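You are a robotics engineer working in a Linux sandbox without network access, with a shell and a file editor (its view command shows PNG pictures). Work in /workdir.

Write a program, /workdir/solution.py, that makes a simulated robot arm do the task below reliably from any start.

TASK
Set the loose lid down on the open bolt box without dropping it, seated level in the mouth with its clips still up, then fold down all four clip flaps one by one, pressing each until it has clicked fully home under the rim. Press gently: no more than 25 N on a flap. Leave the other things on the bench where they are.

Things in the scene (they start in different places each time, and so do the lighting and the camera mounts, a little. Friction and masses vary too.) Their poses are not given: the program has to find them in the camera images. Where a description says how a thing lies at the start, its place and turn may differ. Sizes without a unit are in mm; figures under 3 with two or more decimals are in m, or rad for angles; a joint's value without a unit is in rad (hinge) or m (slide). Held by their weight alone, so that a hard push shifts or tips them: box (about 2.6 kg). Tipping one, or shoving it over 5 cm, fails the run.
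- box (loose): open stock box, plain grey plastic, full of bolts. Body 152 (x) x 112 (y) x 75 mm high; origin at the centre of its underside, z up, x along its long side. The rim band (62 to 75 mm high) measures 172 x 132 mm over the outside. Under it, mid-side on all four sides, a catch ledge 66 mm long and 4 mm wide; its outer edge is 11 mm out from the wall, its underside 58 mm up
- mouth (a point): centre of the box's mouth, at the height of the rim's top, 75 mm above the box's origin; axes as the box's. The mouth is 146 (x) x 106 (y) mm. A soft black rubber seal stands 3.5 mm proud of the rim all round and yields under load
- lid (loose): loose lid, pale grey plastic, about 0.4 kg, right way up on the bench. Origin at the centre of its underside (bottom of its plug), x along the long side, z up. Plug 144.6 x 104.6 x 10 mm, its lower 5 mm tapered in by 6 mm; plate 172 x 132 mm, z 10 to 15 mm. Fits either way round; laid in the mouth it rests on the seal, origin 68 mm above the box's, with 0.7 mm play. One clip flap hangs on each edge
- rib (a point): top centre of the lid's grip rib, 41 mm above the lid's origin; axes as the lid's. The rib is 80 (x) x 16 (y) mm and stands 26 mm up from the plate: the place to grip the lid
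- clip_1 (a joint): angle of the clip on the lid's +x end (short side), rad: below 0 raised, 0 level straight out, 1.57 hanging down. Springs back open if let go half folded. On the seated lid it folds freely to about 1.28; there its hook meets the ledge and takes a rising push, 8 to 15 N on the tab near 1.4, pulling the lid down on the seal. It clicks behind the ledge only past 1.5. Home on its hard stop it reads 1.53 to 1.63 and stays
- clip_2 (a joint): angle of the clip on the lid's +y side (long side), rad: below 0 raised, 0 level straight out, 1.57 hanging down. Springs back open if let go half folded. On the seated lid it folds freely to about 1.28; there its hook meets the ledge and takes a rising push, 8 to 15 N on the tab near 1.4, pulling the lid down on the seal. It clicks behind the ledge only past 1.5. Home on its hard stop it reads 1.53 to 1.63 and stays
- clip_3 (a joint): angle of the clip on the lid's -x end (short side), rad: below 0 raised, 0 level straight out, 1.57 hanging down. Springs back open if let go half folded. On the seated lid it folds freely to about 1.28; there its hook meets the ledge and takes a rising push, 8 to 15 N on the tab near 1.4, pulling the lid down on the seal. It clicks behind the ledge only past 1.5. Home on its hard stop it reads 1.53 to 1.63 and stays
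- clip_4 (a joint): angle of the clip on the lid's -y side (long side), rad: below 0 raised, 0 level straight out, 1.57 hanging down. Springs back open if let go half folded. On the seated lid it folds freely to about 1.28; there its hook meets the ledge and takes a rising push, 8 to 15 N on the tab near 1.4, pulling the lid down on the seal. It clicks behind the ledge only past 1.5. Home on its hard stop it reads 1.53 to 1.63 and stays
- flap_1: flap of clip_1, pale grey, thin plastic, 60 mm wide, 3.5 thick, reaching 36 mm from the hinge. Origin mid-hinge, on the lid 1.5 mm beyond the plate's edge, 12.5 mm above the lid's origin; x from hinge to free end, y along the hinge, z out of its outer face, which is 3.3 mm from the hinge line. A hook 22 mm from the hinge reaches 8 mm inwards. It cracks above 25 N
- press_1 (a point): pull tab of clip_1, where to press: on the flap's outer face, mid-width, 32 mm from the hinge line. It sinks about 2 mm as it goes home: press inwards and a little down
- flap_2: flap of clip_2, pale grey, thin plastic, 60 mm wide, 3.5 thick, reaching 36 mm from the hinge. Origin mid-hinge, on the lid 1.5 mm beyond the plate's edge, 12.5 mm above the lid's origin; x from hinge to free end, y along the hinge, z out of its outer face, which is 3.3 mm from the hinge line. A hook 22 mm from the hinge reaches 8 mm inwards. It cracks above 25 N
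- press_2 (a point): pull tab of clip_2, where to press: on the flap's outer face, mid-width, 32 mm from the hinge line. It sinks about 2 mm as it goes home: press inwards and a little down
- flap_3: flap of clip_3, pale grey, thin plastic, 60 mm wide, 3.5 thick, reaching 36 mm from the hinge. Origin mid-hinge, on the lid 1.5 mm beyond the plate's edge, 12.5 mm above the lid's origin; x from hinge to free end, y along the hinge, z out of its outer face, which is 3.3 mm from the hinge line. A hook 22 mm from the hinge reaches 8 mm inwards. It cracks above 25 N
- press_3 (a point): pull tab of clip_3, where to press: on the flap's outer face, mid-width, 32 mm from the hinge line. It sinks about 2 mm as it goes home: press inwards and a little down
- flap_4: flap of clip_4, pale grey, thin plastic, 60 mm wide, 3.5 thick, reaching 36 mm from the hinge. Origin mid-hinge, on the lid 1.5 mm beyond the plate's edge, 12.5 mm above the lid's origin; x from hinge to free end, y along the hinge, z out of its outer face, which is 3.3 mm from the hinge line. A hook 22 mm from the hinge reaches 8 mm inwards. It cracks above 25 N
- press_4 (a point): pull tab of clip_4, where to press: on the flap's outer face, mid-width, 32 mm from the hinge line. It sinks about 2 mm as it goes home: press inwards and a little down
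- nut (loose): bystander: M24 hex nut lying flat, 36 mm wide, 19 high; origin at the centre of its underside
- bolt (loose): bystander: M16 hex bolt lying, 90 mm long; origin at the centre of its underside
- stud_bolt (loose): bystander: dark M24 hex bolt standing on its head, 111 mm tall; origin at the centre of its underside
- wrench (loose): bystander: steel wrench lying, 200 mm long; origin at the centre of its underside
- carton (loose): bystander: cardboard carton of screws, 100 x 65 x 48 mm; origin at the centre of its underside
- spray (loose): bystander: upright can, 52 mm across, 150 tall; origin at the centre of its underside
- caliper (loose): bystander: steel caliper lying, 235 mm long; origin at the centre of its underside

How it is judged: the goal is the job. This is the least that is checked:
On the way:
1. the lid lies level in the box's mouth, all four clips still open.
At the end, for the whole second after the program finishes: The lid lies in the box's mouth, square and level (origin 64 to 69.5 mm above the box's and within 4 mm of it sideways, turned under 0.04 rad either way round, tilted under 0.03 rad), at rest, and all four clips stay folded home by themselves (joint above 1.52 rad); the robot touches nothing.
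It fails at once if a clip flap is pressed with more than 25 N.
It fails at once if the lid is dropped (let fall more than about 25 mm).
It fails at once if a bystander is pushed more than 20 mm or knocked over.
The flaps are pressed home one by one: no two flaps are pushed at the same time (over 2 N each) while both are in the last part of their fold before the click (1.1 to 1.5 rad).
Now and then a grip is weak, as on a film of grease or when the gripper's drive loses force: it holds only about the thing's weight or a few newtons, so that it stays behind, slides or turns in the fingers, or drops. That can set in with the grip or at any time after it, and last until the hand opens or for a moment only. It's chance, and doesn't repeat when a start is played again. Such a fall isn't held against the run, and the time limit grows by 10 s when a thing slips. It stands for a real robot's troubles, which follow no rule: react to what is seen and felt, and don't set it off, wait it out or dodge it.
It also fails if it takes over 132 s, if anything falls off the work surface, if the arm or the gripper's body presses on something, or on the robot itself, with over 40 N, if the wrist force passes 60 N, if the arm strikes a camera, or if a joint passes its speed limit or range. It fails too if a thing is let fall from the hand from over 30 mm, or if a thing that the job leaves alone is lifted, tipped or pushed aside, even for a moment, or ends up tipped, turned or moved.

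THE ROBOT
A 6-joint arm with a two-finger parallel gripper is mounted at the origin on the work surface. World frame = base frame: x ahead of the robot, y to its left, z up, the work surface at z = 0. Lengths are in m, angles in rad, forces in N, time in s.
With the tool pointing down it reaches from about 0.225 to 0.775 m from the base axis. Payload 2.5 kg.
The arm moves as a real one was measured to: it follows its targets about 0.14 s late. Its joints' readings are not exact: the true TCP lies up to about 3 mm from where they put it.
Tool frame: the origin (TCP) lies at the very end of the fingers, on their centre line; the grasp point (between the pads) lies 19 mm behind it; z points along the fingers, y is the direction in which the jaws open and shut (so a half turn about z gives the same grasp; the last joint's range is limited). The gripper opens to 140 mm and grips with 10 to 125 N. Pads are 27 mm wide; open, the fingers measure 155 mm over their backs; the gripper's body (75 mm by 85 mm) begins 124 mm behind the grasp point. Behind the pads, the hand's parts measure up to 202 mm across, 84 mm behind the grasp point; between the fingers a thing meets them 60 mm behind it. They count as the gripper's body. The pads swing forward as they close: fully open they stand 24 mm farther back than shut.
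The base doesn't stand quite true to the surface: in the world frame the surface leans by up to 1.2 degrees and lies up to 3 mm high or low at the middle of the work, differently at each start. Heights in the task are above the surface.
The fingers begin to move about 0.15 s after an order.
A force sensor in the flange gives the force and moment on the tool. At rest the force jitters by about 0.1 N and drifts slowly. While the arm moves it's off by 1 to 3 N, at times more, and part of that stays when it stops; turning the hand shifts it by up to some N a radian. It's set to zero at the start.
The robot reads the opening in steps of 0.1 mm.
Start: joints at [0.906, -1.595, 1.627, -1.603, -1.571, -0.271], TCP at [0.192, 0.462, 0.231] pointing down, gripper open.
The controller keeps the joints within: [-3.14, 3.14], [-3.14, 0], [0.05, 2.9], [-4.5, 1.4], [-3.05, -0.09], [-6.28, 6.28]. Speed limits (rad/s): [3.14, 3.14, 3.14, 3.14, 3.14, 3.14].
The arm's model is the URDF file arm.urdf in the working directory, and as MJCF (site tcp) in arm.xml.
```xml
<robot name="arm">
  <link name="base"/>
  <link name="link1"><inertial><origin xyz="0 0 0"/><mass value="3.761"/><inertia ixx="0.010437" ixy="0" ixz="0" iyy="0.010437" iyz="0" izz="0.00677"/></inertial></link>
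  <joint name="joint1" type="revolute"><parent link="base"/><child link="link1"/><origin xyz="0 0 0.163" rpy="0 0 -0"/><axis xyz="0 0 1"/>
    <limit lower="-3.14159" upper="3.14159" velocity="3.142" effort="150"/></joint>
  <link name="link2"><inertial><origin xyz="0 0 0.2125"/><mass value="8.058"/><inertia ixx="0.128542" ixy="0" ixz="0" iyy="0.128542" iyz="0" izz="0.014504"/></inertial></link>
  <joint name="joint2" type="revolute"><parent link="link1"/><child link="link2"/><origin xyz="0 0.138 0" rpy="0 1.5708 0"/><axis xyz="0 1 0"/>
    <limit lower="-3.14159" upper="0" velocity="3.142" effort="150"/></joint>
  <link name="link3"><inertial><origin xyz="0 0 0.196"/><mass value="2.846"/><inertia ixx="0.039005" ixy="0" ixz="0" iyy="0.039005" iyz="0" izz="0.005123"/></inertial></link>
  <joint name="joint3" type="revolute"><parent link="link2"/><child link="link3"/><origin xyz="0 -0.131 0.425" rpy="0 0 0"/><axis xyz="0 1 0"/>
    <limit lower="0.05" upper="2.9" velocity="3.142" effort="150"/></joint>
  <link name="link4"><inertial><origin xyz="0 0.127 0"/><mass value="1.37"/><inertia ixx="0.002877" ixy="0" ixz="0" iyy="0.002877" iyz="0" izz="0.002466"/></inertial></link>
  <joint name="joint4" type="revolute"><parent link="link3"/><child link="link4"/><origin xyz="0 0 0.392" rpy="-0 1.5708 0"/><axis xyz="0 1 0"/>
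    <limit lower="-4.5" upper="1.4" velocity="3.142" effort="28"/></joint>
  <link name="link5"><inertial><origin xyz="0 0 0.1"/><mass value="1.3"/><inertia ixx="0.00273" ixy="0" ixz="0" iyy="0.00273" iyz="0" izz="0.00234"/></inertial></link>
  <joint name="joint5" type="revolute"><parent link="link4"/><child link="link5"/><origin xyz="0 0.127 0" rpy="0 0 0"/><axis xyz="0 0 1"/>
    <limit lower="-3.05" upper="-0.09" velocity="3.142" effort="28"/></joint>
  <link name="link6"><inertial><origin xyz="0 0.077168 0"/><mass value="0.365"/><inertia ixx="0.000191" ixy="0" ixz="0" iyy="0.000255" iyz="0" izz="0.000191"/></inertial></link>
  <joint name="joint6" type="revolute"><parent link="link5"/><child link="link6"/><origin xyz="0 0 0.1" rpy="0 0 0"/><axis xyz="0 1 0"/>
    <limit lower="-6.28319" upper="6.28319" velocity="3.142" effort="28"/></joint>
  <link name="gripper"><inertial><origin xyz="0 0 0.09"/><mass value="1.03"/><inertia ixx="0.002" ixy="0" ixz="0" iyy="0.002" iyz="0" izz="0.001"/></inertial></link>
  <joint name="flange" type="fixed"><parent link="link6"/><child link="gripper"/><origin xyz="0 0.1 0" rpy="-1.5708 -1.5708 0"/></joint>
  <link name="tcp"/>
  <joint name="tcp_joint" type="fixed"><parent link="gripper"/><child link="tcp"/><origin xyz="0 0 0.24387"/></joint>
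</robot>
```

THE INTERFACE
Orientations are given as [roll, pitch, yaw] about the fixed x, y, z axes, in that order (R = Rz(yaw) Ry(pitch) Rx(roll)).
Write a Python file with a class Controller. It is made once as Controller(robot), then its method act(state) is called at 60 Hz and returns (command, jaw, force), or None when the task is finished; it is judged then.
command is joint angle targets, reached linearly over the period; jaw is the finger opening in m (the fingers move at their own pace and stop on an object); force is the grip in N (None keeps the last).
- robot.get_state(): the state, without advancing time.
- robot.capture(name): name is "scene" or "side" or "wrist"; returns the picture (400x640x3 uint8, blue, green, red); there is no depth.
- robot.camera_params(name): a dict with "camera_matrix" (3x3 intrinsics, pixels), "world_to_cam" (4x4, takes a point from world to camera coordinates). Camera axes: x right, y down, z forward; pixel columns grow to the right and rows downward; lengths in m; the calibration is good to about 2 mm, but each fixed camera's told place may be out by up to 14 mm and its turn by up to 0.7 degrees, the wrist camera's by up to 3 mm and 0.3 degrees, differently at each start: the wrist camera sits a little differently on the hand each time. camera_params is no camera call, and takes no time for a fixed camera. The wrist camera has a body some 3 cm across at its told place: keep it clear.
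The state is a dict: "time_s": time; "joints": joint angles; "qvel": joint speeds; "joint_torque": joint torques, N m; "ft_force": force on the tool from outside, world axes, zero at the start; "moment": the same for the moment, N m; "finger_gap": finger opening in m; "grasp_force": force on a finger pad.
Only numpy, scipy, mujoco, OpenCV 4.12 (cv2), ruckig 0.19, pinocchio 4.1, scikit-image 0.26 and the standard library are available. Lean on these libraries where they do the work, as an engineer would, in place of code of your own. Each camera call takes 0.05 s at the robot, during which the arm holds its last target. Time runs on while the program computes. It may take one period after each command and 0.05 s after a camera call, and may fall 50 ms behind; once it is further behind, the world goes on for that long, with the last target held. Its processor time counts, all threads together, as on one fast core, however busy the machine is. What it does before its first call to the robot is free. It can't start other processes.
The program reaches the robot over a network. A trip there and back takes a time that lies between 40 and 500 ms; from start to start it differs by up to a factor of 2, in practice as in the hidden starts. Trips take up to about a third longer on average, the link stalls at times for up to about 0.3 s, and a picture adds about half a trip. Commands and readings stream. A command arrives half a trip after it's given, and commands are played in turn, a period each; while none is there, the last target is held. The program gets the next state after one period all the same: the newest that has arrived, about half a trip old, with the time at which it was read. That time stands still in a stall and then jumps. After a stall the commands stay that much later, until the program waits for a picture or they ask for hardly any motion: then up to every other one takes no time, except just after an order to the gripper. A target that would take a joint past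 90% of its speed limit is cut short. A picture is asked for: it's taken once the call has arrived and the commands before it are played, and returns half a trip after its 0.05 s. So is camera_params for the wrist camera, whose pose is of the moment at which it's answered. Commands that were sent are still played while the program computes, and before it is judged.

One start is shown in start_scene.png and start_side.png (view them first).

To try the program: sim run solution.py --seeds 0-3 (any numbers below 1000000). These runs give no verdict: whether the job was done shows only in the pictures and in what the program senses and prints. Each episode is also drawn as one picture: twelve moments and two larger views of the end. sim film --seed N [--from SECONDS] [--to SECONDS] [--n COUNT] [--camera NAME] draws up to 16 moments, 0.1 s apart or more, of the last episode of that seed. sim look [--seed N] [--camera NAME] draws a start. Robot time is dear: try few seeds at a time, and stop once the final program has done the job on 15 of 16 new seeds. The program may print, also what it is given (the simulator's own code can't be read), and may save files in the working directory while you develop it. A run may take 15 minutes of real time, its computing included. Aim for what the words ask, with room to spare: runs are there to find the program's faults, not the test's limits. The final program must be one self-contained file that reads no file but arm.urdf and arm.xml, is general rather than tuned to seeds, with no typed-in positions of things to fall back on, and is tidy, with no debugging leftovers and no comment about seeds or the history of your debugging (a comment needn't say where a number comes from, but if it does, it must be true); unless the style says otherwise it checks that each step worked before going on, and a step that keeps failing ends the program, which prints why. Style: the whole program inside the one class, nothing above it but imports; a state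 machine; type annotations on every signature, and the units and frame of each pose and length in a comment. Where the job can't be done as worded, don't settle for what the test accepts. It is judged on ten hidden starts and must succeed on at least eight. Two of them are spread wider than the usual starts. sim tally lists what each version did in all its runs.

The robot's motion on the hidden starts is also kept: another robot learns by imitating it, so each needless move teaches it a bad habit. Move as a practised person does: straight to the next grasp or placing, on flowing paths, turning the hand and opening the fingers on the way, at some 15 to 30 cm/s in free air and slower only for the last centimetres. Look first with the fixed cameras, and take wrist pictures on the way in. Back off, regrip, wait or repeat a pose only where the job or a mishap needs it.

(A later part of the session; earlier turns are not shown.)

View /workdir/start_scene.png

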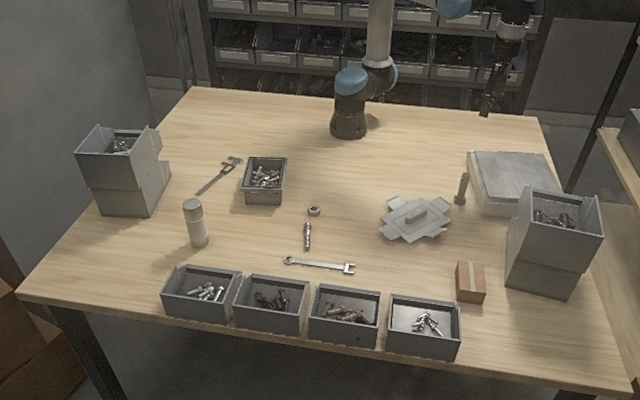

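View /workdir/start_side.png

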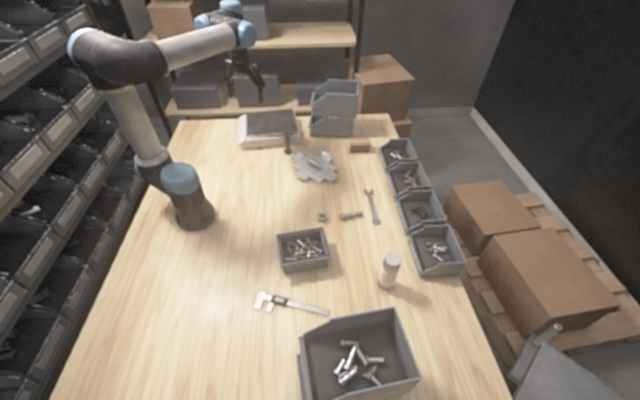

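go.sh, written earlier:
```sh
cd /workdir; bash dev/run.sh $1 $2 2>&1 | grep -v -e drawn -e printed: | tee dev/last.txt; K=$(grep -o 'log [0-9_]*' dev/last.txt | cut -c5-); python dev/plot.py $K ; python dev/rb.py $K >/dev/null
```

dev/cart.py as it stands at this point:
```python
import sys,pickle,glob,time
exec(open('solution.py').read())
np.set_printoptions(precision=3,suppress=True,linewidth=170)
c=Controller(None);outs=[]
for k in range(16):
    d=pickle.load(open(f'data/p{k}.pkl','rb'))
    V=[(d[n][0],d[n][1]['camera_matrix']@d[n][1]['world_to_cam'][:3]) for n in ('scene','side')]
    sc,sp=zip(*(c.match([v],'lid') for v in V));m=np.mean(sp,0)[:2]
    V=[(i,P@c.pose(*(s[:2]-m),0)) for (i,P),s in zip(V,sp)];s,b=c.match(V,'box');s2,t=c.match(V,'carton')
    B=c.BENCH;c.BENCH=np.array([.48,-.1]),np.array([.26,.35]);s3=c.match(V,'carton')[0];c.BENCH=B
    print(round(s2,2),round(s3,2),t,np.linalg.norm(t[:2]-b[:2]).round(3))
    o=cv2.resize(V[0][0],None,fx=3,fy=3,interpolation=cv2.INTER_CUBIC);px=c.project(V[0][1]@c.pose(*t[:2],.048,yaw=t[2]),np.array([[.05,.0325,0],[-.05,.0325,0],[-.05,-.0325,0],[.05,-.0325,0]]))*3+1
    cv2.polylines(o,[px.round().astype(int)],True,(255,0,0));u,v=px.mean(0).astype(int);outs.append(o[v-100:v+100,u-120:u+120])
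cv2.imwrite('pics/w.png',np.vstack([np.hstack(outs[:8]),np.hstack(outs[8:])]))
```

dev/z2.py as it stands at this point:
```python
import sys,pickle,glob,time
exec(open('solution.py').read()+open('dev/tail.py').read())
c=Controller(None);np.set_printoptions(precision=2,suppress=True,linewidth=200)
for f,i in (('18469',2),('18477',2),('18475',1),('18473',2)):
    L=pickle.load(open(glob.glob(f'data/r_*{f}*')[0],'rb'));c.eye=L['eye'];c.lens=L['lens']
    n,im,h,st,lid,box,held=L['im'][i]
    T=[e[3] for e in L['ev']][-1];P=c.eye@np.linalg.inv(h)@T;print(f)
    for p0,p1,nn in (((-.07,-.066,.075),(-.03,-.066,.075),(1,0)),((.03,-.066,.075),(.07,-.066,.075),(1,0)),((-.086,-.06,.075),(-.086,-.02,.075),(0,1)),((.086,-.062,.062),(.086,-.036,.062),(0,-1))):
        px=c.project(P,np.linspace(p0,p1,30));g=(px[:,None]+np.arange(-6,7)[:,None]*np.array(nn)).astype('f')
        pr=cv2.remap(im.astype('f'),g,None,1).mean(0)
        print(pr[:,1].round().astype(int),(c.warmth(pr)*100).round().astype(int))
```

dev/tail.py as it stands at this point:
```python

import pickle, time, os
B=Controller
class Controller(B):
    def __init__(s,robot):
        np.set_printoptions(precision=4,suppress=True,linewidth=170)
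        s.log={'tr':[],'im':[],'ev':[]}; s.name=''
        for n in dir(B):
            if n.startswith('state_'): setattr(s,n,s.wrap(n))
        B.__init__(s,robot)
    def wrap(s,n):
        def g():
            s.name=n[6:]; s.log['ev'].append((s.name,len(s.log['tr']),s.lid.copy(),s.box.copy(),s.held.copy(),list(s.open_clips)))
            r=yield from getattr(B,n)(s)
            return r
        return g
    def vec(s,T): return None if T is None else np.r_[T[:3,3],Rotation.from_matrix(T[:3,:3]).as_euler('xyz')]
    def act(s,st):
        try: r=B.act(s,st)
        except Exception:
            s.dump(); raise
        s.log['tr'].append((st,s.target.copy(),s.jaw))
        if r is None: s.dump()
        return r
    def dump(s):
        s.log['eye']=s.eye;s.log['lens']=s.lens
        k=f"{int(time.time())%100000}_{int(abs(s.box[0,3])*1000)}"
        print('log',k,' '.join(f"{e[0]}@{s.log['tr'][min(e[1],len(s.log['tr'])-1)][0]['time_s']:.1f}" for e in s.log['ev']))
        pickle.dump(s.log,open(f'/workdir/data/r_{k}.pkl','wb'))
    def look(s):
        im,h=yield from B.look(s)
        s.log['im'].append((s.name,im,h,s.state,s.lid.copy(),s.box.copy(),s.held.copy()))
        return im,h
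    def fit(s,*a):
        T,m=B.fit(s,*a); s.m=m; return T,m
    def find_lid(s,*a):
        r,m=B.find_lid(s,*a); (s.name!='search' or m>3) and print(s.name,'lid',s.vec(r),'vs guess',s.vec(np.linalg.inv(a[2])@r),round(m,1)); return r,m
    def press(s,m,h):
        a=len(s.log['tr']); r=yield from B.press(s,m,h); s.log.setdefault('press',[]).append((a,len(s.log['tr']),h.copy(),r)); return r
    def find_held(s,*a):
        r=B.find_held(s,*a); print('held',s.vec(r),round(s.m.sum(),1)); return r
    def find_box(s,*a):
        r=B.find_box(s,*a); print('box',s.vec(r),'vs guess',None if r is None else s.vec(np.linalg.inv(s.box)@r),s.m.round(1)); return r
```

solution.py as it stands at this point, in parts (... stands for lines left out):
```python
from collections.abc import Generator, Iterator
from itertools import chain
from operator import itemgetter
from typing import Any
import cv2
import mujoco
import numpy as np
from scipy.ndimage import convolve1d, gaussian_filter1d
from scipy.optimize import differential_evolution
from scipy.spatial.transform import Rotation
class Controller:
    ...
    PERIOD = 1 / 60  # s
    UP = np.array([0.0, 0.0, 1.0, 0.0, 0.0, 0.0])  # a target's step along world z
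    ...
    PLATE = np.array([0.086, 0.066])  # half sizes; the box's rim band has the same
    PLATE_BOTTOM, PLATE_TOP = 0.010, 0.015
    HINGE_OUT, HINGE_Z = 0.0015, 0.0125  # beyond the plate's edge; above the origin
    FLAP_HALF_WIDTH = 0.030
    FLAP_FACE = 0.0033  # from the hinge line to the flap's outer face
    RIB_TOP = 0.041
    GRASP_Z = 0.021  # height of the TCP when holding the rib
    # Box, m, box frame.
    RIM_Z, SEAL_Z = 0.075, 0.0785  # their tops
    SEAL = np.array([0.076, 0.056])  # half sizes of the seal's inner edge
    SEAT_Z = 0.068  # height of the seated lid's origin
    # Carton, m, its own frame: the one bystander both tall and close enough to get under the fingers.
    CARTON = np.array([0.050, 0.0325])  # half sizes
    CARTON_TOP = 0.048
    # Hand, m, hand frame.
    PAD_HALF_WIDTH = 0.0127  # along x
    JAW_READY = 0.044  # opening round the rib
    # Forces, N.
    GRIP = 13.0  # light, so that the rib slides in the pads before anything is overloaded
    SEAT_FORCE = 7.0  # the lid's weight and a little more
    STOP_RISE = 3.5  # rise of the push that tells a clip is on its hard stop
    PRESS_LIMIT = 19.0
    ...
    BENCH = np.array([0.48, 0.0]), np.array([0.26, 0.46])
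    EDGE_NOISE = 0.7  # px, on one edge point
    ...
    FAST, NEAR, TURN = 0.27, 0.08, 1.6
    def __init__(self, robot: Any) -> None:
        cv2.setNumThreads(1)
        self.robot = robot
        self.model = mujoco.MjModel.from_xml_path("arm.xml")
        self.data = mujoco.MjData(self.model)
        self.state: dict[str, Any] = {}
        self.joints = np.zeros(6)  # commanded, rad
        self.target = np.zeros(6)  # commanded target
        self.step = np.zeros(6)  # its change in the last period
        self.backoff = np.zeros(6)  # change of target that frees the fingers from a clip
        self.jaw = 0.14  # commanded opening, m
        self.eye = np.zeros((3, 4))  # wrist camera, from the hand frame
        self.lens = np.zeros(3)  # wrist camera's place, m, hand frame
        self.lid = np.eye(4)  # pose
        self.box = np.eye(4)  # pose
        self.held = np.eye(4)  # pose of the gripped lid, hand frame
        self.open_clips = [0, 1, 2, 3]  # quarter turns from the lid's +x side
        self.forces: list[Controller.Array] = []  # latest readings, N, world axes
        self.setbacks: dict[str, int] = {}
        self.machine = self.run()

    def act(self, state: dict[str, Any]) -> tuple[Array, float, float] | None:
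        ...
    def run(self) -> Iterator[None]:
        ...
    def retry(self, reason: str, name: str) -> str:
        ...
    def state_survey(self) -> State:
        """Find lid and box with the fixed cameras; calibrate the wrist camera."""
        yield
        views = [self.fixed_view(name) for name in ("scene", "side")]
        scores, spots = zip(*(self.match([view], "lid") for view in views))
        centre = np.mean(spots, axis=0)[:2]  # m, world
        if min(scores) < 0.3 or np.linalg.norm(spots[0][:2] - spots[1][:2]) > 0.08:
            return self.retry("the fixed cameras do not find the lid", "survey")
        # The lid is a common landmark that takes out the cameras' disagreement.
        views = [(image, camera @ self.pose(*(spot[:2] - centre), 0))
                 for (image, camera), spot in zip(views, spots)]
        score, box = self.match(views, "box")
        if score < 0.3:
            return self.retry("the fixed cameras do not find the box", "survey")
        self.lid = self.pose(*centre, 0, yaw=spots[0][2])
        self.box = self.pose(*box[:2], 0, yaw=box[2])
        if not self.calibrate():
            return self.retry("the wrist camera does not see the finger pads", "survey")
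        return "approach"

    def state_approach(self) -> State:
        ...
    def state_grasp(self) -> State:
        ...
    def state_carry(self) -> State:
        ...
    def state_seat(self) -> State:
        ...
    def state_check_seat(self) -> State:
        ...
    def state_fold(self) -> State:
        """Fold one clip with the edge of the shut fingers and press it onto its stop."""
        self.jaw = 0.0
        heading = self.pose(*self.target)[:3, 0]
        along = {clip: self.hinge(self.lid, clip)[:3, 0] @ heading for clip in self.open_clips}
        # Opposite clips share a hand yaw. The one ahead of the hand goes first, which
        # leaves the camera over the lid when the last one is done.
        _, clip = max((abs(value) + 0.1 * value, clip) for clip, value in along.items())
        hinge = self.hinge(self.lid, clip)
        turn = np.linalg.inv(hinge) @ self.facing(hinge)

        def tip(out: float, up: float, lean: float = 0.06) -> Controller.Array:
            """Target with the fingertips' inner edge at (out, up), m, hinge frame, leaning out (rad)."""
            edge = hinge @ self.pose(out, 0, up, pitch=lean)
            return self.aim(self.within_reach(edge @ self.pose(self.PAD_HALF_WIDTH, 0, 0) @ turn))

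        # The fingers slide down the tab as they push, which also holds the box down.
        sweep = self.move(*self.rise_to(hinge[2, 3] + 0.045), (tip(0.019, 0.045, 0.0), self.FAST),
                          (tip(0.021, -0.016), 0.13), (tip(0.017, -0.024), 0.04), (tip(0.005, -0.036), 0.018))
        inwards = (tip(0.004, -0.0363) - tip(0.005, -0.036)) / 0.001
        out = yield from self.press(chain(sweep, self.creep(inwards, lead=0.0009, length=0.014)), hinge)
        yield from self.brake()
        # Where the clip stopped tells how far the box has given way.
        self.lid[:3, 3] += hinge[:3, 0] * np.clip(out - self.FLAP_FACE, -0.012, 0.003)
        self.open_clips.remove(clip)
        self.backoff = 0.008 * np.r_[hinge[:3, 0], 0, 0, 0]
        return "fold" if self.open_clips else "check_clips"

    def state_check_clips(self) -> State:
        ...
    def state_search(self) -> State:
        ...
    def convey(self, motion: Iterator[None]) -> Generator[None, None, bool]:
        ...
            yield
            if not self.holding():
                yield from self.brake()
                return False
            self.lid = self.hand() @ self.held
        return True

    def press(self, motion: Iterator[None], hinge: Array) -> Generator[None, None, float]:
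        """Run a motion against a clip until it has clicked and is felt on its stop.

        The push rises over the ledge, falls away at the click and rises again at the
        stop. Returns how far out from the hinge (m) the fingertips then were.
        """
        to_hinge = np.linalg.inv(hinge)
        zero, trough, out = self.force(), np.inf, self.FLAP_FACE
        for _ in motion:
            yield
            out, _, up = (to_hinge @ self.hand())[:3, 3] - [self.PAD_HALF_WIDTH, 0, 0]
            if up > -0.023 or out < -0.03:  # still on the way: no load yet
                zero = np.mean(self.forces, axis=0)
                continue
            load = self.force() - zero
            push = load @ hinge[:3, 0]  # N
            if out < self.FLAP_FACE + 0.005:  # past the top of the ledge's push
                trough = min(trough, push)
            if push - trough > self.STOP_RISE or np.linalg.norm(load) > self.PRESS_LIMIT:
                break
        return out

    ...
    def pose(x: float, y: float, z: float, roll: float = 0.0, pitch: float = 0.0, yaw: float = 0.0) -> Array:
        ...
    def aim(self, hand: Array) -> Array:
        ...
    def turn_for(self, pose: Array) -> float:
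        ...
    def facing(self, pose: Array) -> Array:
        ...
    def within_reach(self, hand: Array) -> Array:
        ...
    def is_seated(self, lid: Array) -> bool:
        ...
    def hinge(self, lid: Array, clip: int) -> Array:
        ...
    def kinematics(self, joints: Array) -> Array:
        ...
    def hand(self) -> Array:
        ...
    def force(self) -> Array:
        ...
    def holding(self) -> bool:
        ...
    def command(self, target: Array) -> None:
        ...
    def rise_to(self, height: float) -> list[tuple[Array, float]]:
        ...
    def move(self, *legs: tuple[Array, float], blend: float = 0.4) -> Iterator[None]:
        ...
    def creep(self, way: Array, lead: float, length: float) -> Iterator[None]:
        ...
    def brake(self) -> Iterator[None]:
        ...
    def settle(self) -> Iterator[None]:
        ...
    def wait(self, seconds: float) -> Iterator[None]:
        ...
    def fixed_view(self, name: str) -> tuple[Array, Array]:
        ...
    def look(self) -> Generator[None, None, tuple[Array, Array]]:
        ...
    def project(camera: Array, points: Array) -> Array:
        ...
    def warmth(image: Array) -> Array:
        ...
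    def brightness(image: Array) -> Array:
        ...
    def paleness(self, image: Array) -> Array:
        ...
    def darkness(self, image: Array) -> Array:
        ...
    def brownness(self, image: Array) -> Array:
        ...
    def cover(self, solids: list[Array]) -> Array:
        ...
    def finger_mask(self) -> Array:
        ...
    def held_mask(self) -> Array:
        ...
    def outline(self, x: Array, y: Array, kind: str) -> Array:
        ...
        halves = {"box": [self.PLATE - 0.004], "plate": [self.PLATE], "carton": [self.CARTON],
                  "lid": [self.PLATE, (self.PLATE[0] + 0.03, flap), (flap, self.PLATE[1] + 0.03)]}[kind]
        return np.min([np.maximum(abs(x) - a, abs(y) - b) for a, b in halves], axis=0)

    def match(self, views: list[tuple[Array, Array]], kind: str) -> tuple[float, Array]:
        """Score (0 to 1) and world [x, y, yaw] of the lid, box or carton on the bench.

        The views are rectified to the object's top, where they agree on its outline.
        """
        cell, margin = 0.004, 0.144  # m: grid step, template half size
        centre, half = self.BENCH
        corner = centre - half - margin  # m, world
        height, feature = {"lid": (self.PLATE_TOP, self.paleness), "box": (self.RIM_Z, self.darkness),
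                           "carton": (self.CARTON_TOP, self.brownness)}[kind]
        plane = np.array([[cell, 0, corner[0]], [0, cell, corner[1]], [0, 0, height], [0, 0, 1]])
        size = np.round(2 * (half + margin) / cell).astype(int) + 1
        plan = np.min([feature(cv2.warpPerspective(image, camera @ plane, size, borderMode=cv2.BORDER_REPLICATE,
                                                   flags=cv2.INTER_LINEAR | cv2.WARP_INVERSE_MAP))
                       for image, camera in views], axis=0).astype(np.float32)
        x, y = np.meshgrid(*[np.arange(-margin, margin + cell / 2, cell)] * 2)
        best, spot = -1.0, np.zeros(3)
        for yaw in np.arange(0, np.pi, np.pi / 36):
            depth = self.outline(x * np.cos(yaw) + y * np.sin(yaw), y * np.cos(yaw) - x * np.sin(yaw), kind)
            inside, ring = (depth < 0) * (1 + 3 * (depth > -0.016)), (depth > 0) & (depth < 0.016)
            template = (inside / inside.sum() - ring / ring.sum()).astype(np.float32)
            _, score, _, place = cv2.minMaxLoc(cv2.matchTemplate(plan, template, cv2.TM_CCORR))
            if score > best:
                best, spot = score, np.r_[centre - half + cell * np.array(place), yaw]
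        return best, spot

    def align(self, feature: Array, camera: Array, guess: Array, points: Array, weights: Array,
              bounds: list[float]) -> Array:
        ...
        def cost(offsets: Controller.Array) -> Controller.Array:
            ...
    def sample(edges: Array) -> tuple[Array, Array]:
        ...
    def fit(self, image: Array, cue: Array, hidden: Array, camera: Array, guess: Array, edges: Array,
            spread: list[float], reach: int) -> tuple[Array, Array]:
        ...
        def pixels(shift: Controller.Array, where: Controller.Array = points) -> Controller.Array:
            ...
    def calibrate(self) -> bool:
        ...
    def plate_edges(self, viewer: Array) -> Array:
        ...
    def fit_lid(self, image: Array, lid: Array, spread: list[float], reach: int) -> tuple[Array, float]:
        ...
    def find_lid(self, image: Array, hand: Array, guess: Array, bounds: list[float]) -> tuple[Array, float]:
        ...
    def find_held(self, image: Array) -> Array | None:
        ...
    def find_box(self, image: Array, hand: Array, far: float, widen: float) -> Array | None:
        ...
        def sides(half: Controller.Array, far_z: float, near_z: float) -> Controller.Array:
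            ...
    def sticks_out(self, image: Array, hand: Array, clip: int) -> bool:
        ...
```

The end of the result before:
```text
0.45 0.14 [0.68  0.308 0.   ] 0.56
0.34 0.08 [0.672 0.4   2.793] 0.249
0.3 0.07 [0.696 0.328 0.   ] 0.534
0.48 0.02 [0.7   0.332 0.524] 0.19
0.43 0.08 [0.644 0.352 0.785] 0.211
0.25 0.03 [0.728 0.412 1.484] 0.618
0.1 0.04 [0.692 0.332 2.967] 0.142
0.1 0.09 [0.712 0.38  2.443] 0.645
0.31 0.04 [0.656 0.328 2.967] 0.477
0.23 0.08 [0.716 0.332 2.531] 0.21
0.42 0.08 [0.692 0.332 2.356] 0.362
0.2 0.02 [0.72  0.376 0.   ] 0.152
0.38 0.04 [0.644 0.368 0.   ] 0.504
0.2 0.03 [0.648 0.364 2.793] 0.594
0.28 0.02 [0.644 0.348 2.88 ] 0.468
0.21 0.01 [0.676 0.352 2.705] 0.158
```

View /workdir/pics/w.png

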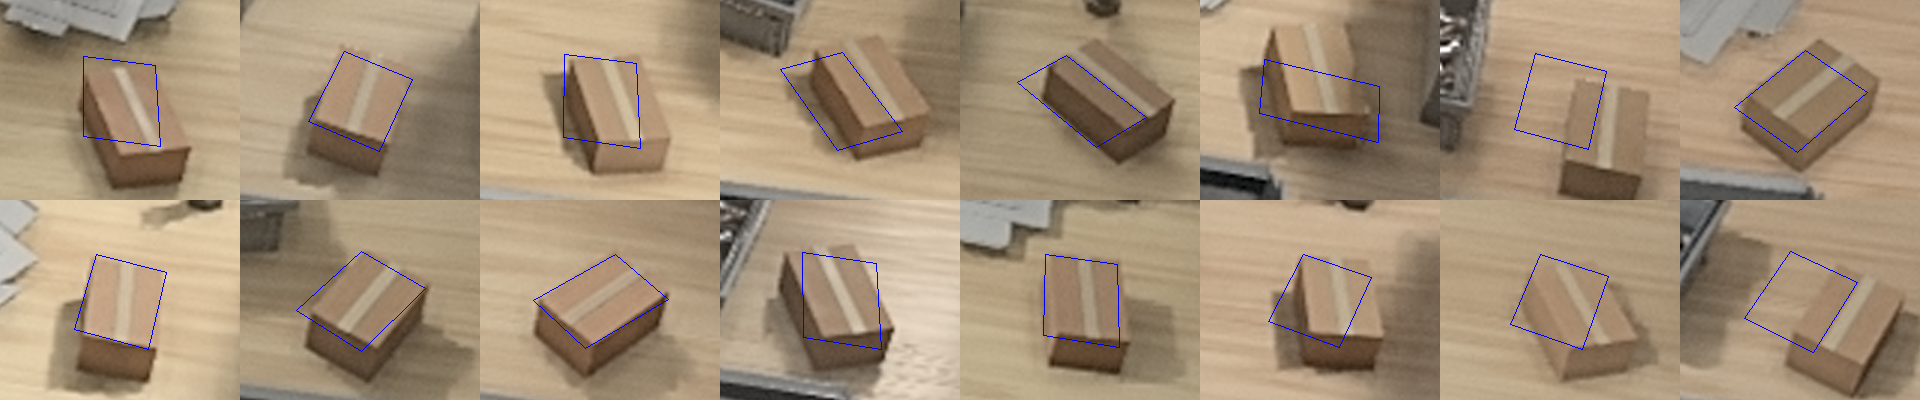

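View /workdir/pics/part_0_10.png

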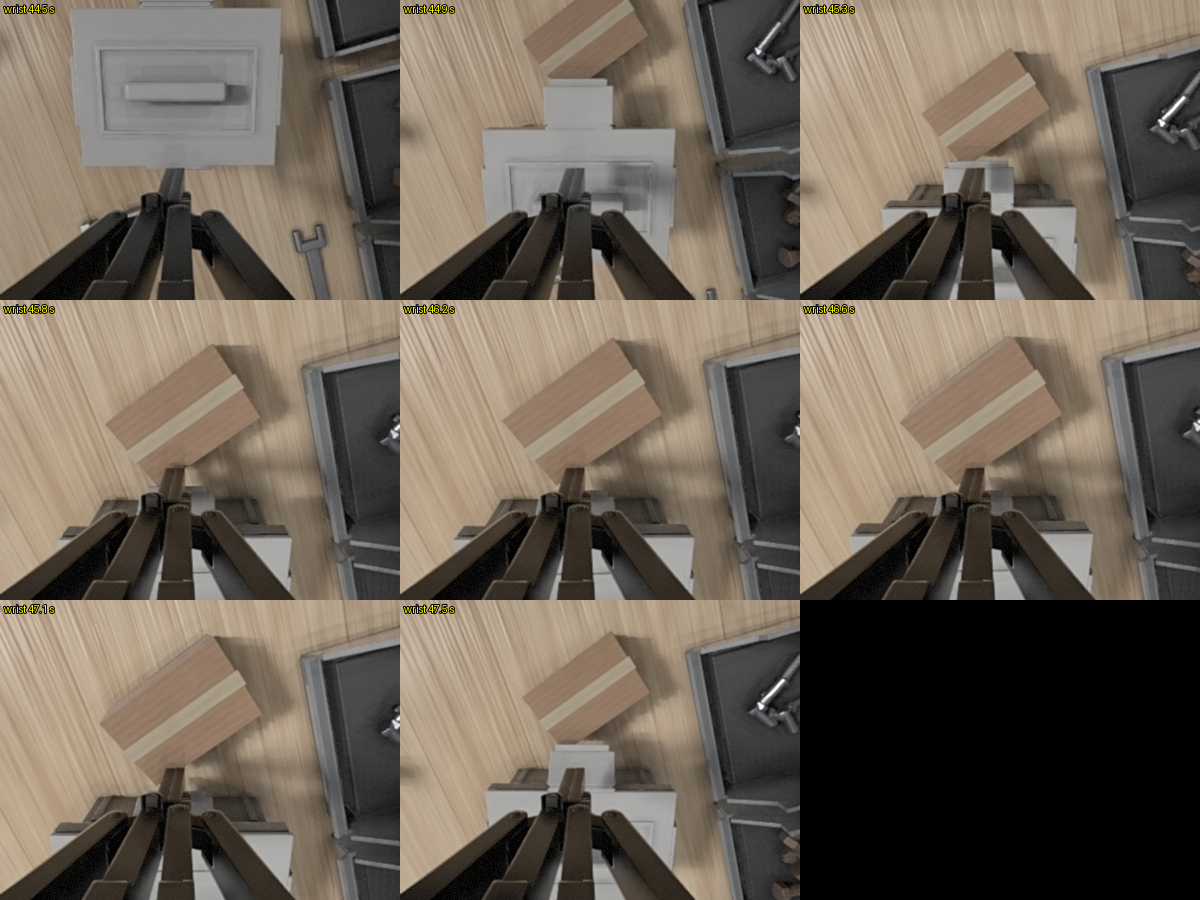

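```bash
cd /workdir; sed -i "s/c.match(V,'carton')/c.match(V[:1],'carton')/g" dev/cart.py; python dev/cart.py
```

View /workdir/pics/w.png

```text
0.47 0.14 [0.74  0.328 2.094] 0.589
0.56 0.1 [0.708 0.392 2.88 ] 0.276
0.39 0.12 [0.732 0.332 0.524] 0.553
0.51 0.08 [0.716 0.34  0.524] 0.208
0.63 0.08 [0.664 0.372 0.785] 0.238
0.38 0.11 [0.74  0.404 1.222] 0.614
0.19 0.09 [0.74  0.372 2.967] 0.197
0.27 0.13 [0.736 0.38  2.356] 0.652
0.53 0.11 [0.704 0.324 0.   ] 0.479
0.29 0.09 [0.74  0.332 2.705] 0.229
0.49 0.16 [0.736 0.336 2.269] 0.397
0.39 0.03 [0.74  0.368 0.349] 0.154
0.57 0.14 [0.676 0.372 0.   ] 0.515
0.4 0.12 [0.704 0.368 1.309] 0.608
0.41 0.05 [0.688 0.352 0.611] 0.481
0.47 0.09 [0.72  0.384 2.705] 0.2
```

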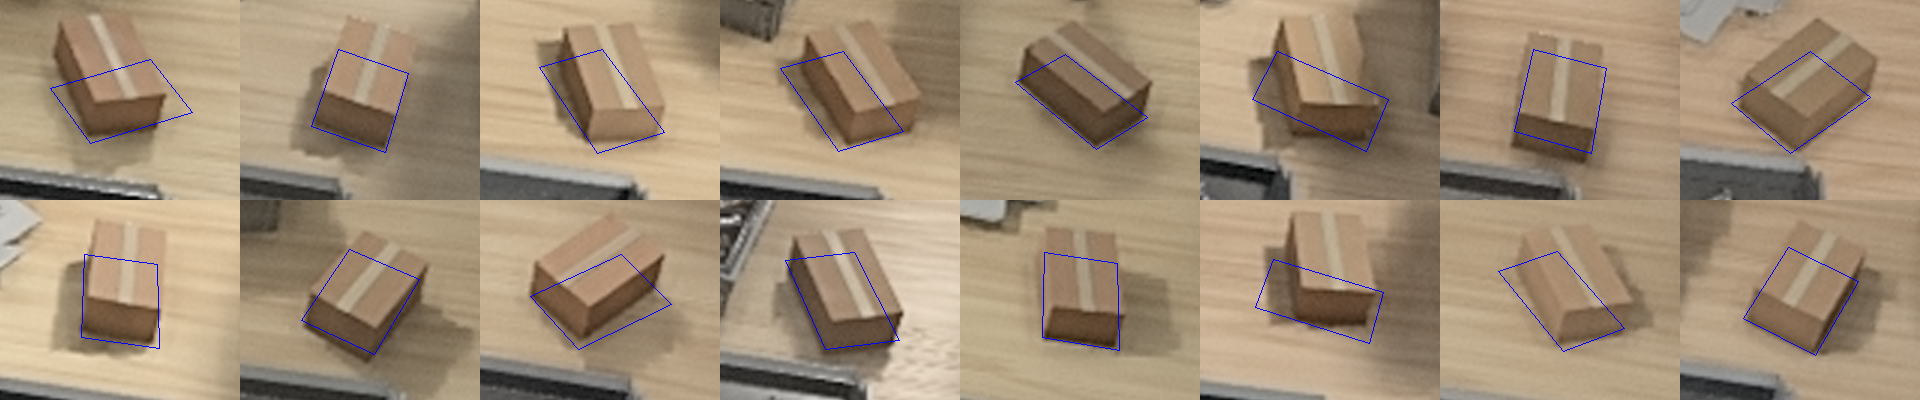

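```bash
cd /workdir; cat > dev/edit8.py <<'E'
s=open('solution.py').read()
def rep(a,b):
    global s
    assert s.count(a)==1,a
    s=s.replace(a,b)
rep("    # Carton, m, its own frame: the one bystander both tall and close enough to get under the fingers.\n    CARTON = np.array([0.050, 0.0325])  # half sizes\n    CARTON_TOP = 0.048\n","    CARTON = np.array([0.050, 0.0325])  # half sizes, m, carton frame\n")
rep('(self.CARTON_TOP, self.brownness)','(0.012, self.brownness)')
rep("The views are rectified to the object's top, where they agree on its outline.","The views are rectified to the height (m) at which the object's outline shows best.")
rep('''        if not self.calibrate():''','''        score, carton = self.match(views[:1], "carton")
        self.carton = carton[:2] if score > 0.15 else None
        if not self.calibrate():''')
rep("        self.held = np.eye(4) ","        self.carton: Controller.Array | None = None  # its centre, m, world x and y\n        self.held = np.eye(4) ")
a=s.index("        # The fingers slide down the tab");b=s.index("        self.open_clips.remove")
s=s[:a]+'''        # The tab ends up level with the carton's top: next to that, press higher on the flap.
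        below = (hinge @ [0.02, 0, 0, 1])[:2]  # under the fingers, m, world
        roomy = self.carton is not None and np.linalg.norm(below - self.carton) > 0.115
        low = -0.036 if roomy else -0.024  # m, hinge frame
        # The fingers slide down the flap as they push, which also holds the box down.
        sweep = self.move(*self.rise_to(hinge[2, 3] + 0.045), (tip(0.016, 0.045, 0.0), self.FAST),
                          (tip(0.016, low + 0.017), 0.12), (tip(0.015, low + 0.010), 0.04), (tip(0.005, low), 0.018))
        inwards = (tip(0.004, low - 0.0001) - tip(0.005, low)) / 0.001
        out = yield from self.press(chain(sweep, self.creep(inwards, lead=0.0009, length=0.012)), hinge)
        yield from self.brake()
        if out is None:
            print("A clip's stop was not felt; the camera will tell whether it is home.")
        else:  # where the clip stopped tells how far lid and box have given way
            self.lid[:3, 3] += hinge[:3, 0] * min(out - self.FLAP_FACE, 0.002)
'''+s[b:]
rep("hinge: Array) -> Generator[None, None, float]:","hinge: Array) -> Generator[None, None, float | None]:")
rep("the fingertips then were.","the fingertips then were, or None.")
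rep("zero, trough, out = self.force(), np.inf, self.FLAP_FACE","zero, trough = self.force(), np.inf")
rep("if up > -0.023 or","if up > -0.012 or")
rep('''            if push - trough > self.STOP_RISE or np.linalg.norm(load) > self.PRESS_LIMIT:
                break
        return out
''','''            if push - trough > self.STOP_RISE:
                return out
            if np.linalg.norm(load) > self.PRESS_LIMIT:
                break
        return None
''')
open('solution.py','w').write(s)
t=open('dev/tail.py').read().replace("m>3)","m>6)").replace("h.copy(),r)); return r","h.copy(),r)); print('  stop',r and round(r*1e3,1),'low',round((s.target[2]-h[2,3])*1e3)); return r")
open('dev/tail.py','w').write(t)
E
python dev/edit8.py; sed -i 's/z\[k\]<-23/z[k]<-13/;s/(z<-10)/(z<-5)/' dev/plot.py
rm -rf dev/lock; mkdir dev/lock; echo "low none at0.04 off0.008" > dev/faults.txt; bash dev/go.sh 10,14,15,16 dev/fault.py
```

View /workdir/pics/o.png

```text
seed 10: ran (50.88 s, 0.93 s of it while the program computed)
  peaks (forces smoothed over 0.04 s; joint_speed as a share of its limit): {'wrist_N': 28.23, 'joint_speed': 0.48}
    FAULT at0.04
    approach lid [ 0.6189 -0.0684 -0.0032 -0.0047 -0.0023  2.4199] vs guess [-0.0123  0.0164 -0.0032 -0.0047 -0.0023 -0.0236] 5.5
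    held [ 0.0007  0.0001 -0.0204  0.0002 -0.0031  0.0003] 3.3
    box None vs guess None [1.  1.  0.2]
    Trying again: the box is not where expected
    held [ 0.0008  0.0001 -0.0204  0.0002 -0.0051 -0.0002] 3.3
    box [ 0.6634  0.221  -0.0008 -0.0045 -0.0059  2.8556] vs guess [-0.003  -0.0064 -0.0008  0.0008 -0.0058 -0.0242] [1.  0.8 0.8]
    Trying again: the lid slipped from the fingers
    search lid [ 0.6553  0.1905  0.0761  0.0848 -0.0059  2.8604] vs guess [-0.0047 -0.0144  0.0311  0.0848 -0.0059  0.0047] 8.0
    search lid [ 0.6553  0.1905  0.0761  0.0858 -0.0064  2.8603] vs guess [-0.0047 -0.0144  0.0311  0.0858 -0.0064  0.0046] 8.0
    search lid [ 0.6553  0.1905  0.0761  0.0857 -0.0065  2.8603] vs guess [-0.0047 -0.0144  0.0311  0.0857 -0.0065  0.0046] 8.0
    held [ 0.0009  0.0001 -0.0228 -0.0005  0.0046 -0.0017] 2.8
    box None vs guess None [1.  0.6 0.1]
    Trying again: the box is not where expected
    held [ 0.0009  0.0001 -0.0228 -0.0006  0.0033 -0.0016] 3.3
    box [ 0.6611  0.2146  0.0001 -0.0038 -0.0111  2.8557] vs guess [ 0.0004  0.0067  0.0009  0.0006 -0.0052  0.0001] [1.  0.5 0.6]
    check_seat lid [ 0.662   0.2142  0.068  -0.0042 -0.0005  2.8562] vs guess [-0.0002 -0.     -0.0001 -0.0003  0.0105  0.0005] 5.1
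      stop 5.9 low -37
      stop 2.9 low -37
      stop 3.4 low -37
      stop 3.4 low -25
    check_clips lid [ 0.6597  0.214   0.0657 -0.0136 -0.0102  2.8544] vs guess [-0.0003  0.0008 -0.0023 -0.0094 -0.0096 -0.0018] 8.0
    Done: the lid is seated and all four clips are home.
    log 19424_661 survey@0.0 approach@0.0 grasp@5.4 carry@8.1 carry@9.7 seat@11.0 search@13.1 grasp@14.6 carry@17.9 carry@19.2 seat@20.6 check_seat@26.4 fold@27.3 fold@30.7 fold@36.3 fold@41.8 check_clips@46.9
seed 14: ran (36.13 s, 0.12 s of it while the program computed)
  peaks (forces smoothed over 0.04 s; joint_speed as a share of its limit): {'wrist_N': 11.15, 'joint_speed': 0.62}
    FAULT none
    approach lid [ 0.5593  0.0972 -0.0027 -0.0043 -0.0094 -0.1683] vs guess [ 0.0053  0.0001 -0.0027 -0.0043 -0.0094  0.0062] 6.6
    held [-0.0014 -0.0003 -0.0206  0.0001 -0.0029 -0.0004] 3.0
    box [ 0.5617 -0.1143 -0.0006 -0.0067 -0.013   0.2896] vs guess [-0.0038 -0.0006 -0.0006  0.0013 -0.0065  0.0277] [1.  1.  0.9]
    check_seat lid [ 0.5605 -0.1139  0.0675 -0.0053 -0.009   0.2833] vs guess [-0.0002  0.0004  0.0001  0.0013  0.0041 -0.0063] 5.1
      stop 4.7 low -37
      stop 2.9 low -37
      stop 4.4 low -37
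      stop 2.8 low -37
    check_clips lid [ 0.5611 -0.1125  0.0667 -0.0034  0.0006  0.2834] vs guess [-0.0009 -0.0005 -0.0008  0.0019  0.0096  0.0002] 8.0
    Done: the lid is seated and all four clips are home.
    log 19403_561 survey@0.0 approach@0.0 grasp@4.0 carry@6.4 seat@7.7 check_seat@13.0 fold@13.9 fold@17.7 fold@22.8 fold@27.3 check_clips@32.4
seed 15: ran (35.83 s, 0.17 s of it while the program computed)
  peaks (forces smoothed over 0.04 s; joint_speed as a share of its limit): {'wrist_N': 47.52, 'joint_speed': 0.57}
    FAULT low
    approach lid [ 0.5383 -0.0714 -0.0067 -0.0035 -0.0048  1.7896] vs guess [-0.0067  0.0036 -0.0067 -0.0035 -0.0048 -0.043 ] 6.0
    held [ 0.0017 -0.0005 -0.0199  0.0003 -0.0044  0.0019] 3.2
    box [ 0.6519  0.1981  0.0009 -0.0075  0.0029  2.7908] vs guess [ 0.0017 -0.0096  0.0009 -0.0016  0.0026 -0.0017] [1.  0.8 1. ]
    check_seat lid [ 0.6533  0.1951  0.0676 -0.0101  0.0013  2.7752] vs guess [-0.0025  0.0019 -0.0013 -0.0025 -0.0015 -0.0155] 5.1
      stop 5.4 low -37
      stop 2.9 low -37
      stop 2.6 low -25
      stop 3.0 low -37
    check_clips lid [ 0.6507  0.1936  0.0667 -0.0166 -0.0126  2.7736] vs guess [-0.0006  0.002  -0.0008 -0.0064 -0.0139 -0.0018] 8.0
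    Done: the lid is seated and all four clips are home.
    log 19405_651 survey@0.0 approach@0.0 grasp@4.6 carry@6.9 seat@8.6 check_seat@12.6 fold@13.5 fold@16.7 fold@21.8 fold@27.5 check_clips@32.4
seed 16: ran (46.8 s, 0.76 s of it while the program computed)
  peaks (forces smoothed over 0.04 s; joint_speed as a share of its limit): {'wrist_N': 13.9, 'joint_speed': 0.39}
    FAULT off0.008
    approach lid [ 0.5127  0.2007 -0.0024 -0.0011  0.0076  1.2781] vs guess [-0.0051  0.0062 -0.0024 -0.0011  0.0076 -0.0309] 6.0
    held [ 0.0001 -0.0002 -0.0198  0.0004 -0.0002 -0.0029] 3.3
    box [ 0.4844 -0.2634  0.0032 -0.007  -0.0036 -0.127 ] vs guess [-0.0076 -0.0088  0.0031  0.0007 -0.0038 -0.0398] [1. 1. 1.]
    check_seat lid [ 0.4844 -0.2626  0.0707 -0.0053 -0.0035 -0.1257] vs guess [ 0.0002 -0.0076 -0.0004  0.0018  0.0001  0.0013] 5.1
    Trying again: the lid is not seated
    search lid [ 0.4847 -0.263   0.0706  0.0288  0.0005 -0.1238] vs guess [ 0.0005 -0.008   0.0256  0.0288  0.0005  0.0032] 8.0
    search lid [ 0.4847 -0.263   0.0706  0.0283  0.0004 -0.1238] vs guess [ 0.0005 -0.008   0.0256  0.0283  0.0004  0.0032] 8.0
    search lid [ 0.4847 -0.263   0.0706  0.0285  0.0004 -0.1237] vs guess [ 0.0005 -0.008   0.0256  0.0285  0.0004  0.0032] 8.0
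    held [ 0.0001 -0.0004 -0.021  -0.      0.0009 -0.0011] 3.3
    box [ 0.4851 -0.2638  0.0027 -0.007   0.0006 -0.1263] vs guess [ 0.0008 -0.0083 -0.0004  0.      0.0043  0.0008] [1.  0.5 0.9]
    check_seat lid [ 0.485  -0.2634  0.0709 -0.006  -0.0023 -0.1262] vs guess [-0.0002 -0.0001  0.0002  0.001  -0.003   0.0001] 5.1
      stop 4.5 low -37
      stop 3.0 low -37
      stop 4.4 low -37
      stop 2.8 low -37
    check_clips lid [ 0.4862 -0.265   0.0692 -0.0072 -0.0081 -0.1244] vs guess [-0.0001 -0.003  -0.0017 -0.0011 -0.0057  0.0017] 7.7
    Done: the lid is seated and all four clips are home.
    log 19420_485 survey@0.0 approach@0.0 grasp@3.6 carry@5.9 seat@8.1 check_seat@12.1 search@12.9 grasp@14.6 carry@17.7 seat@18.9 check_seat@23.9 fold@24.8 fold@28.7 fold@33.5 fold@38.2 check_clips@43.2
4 run
```

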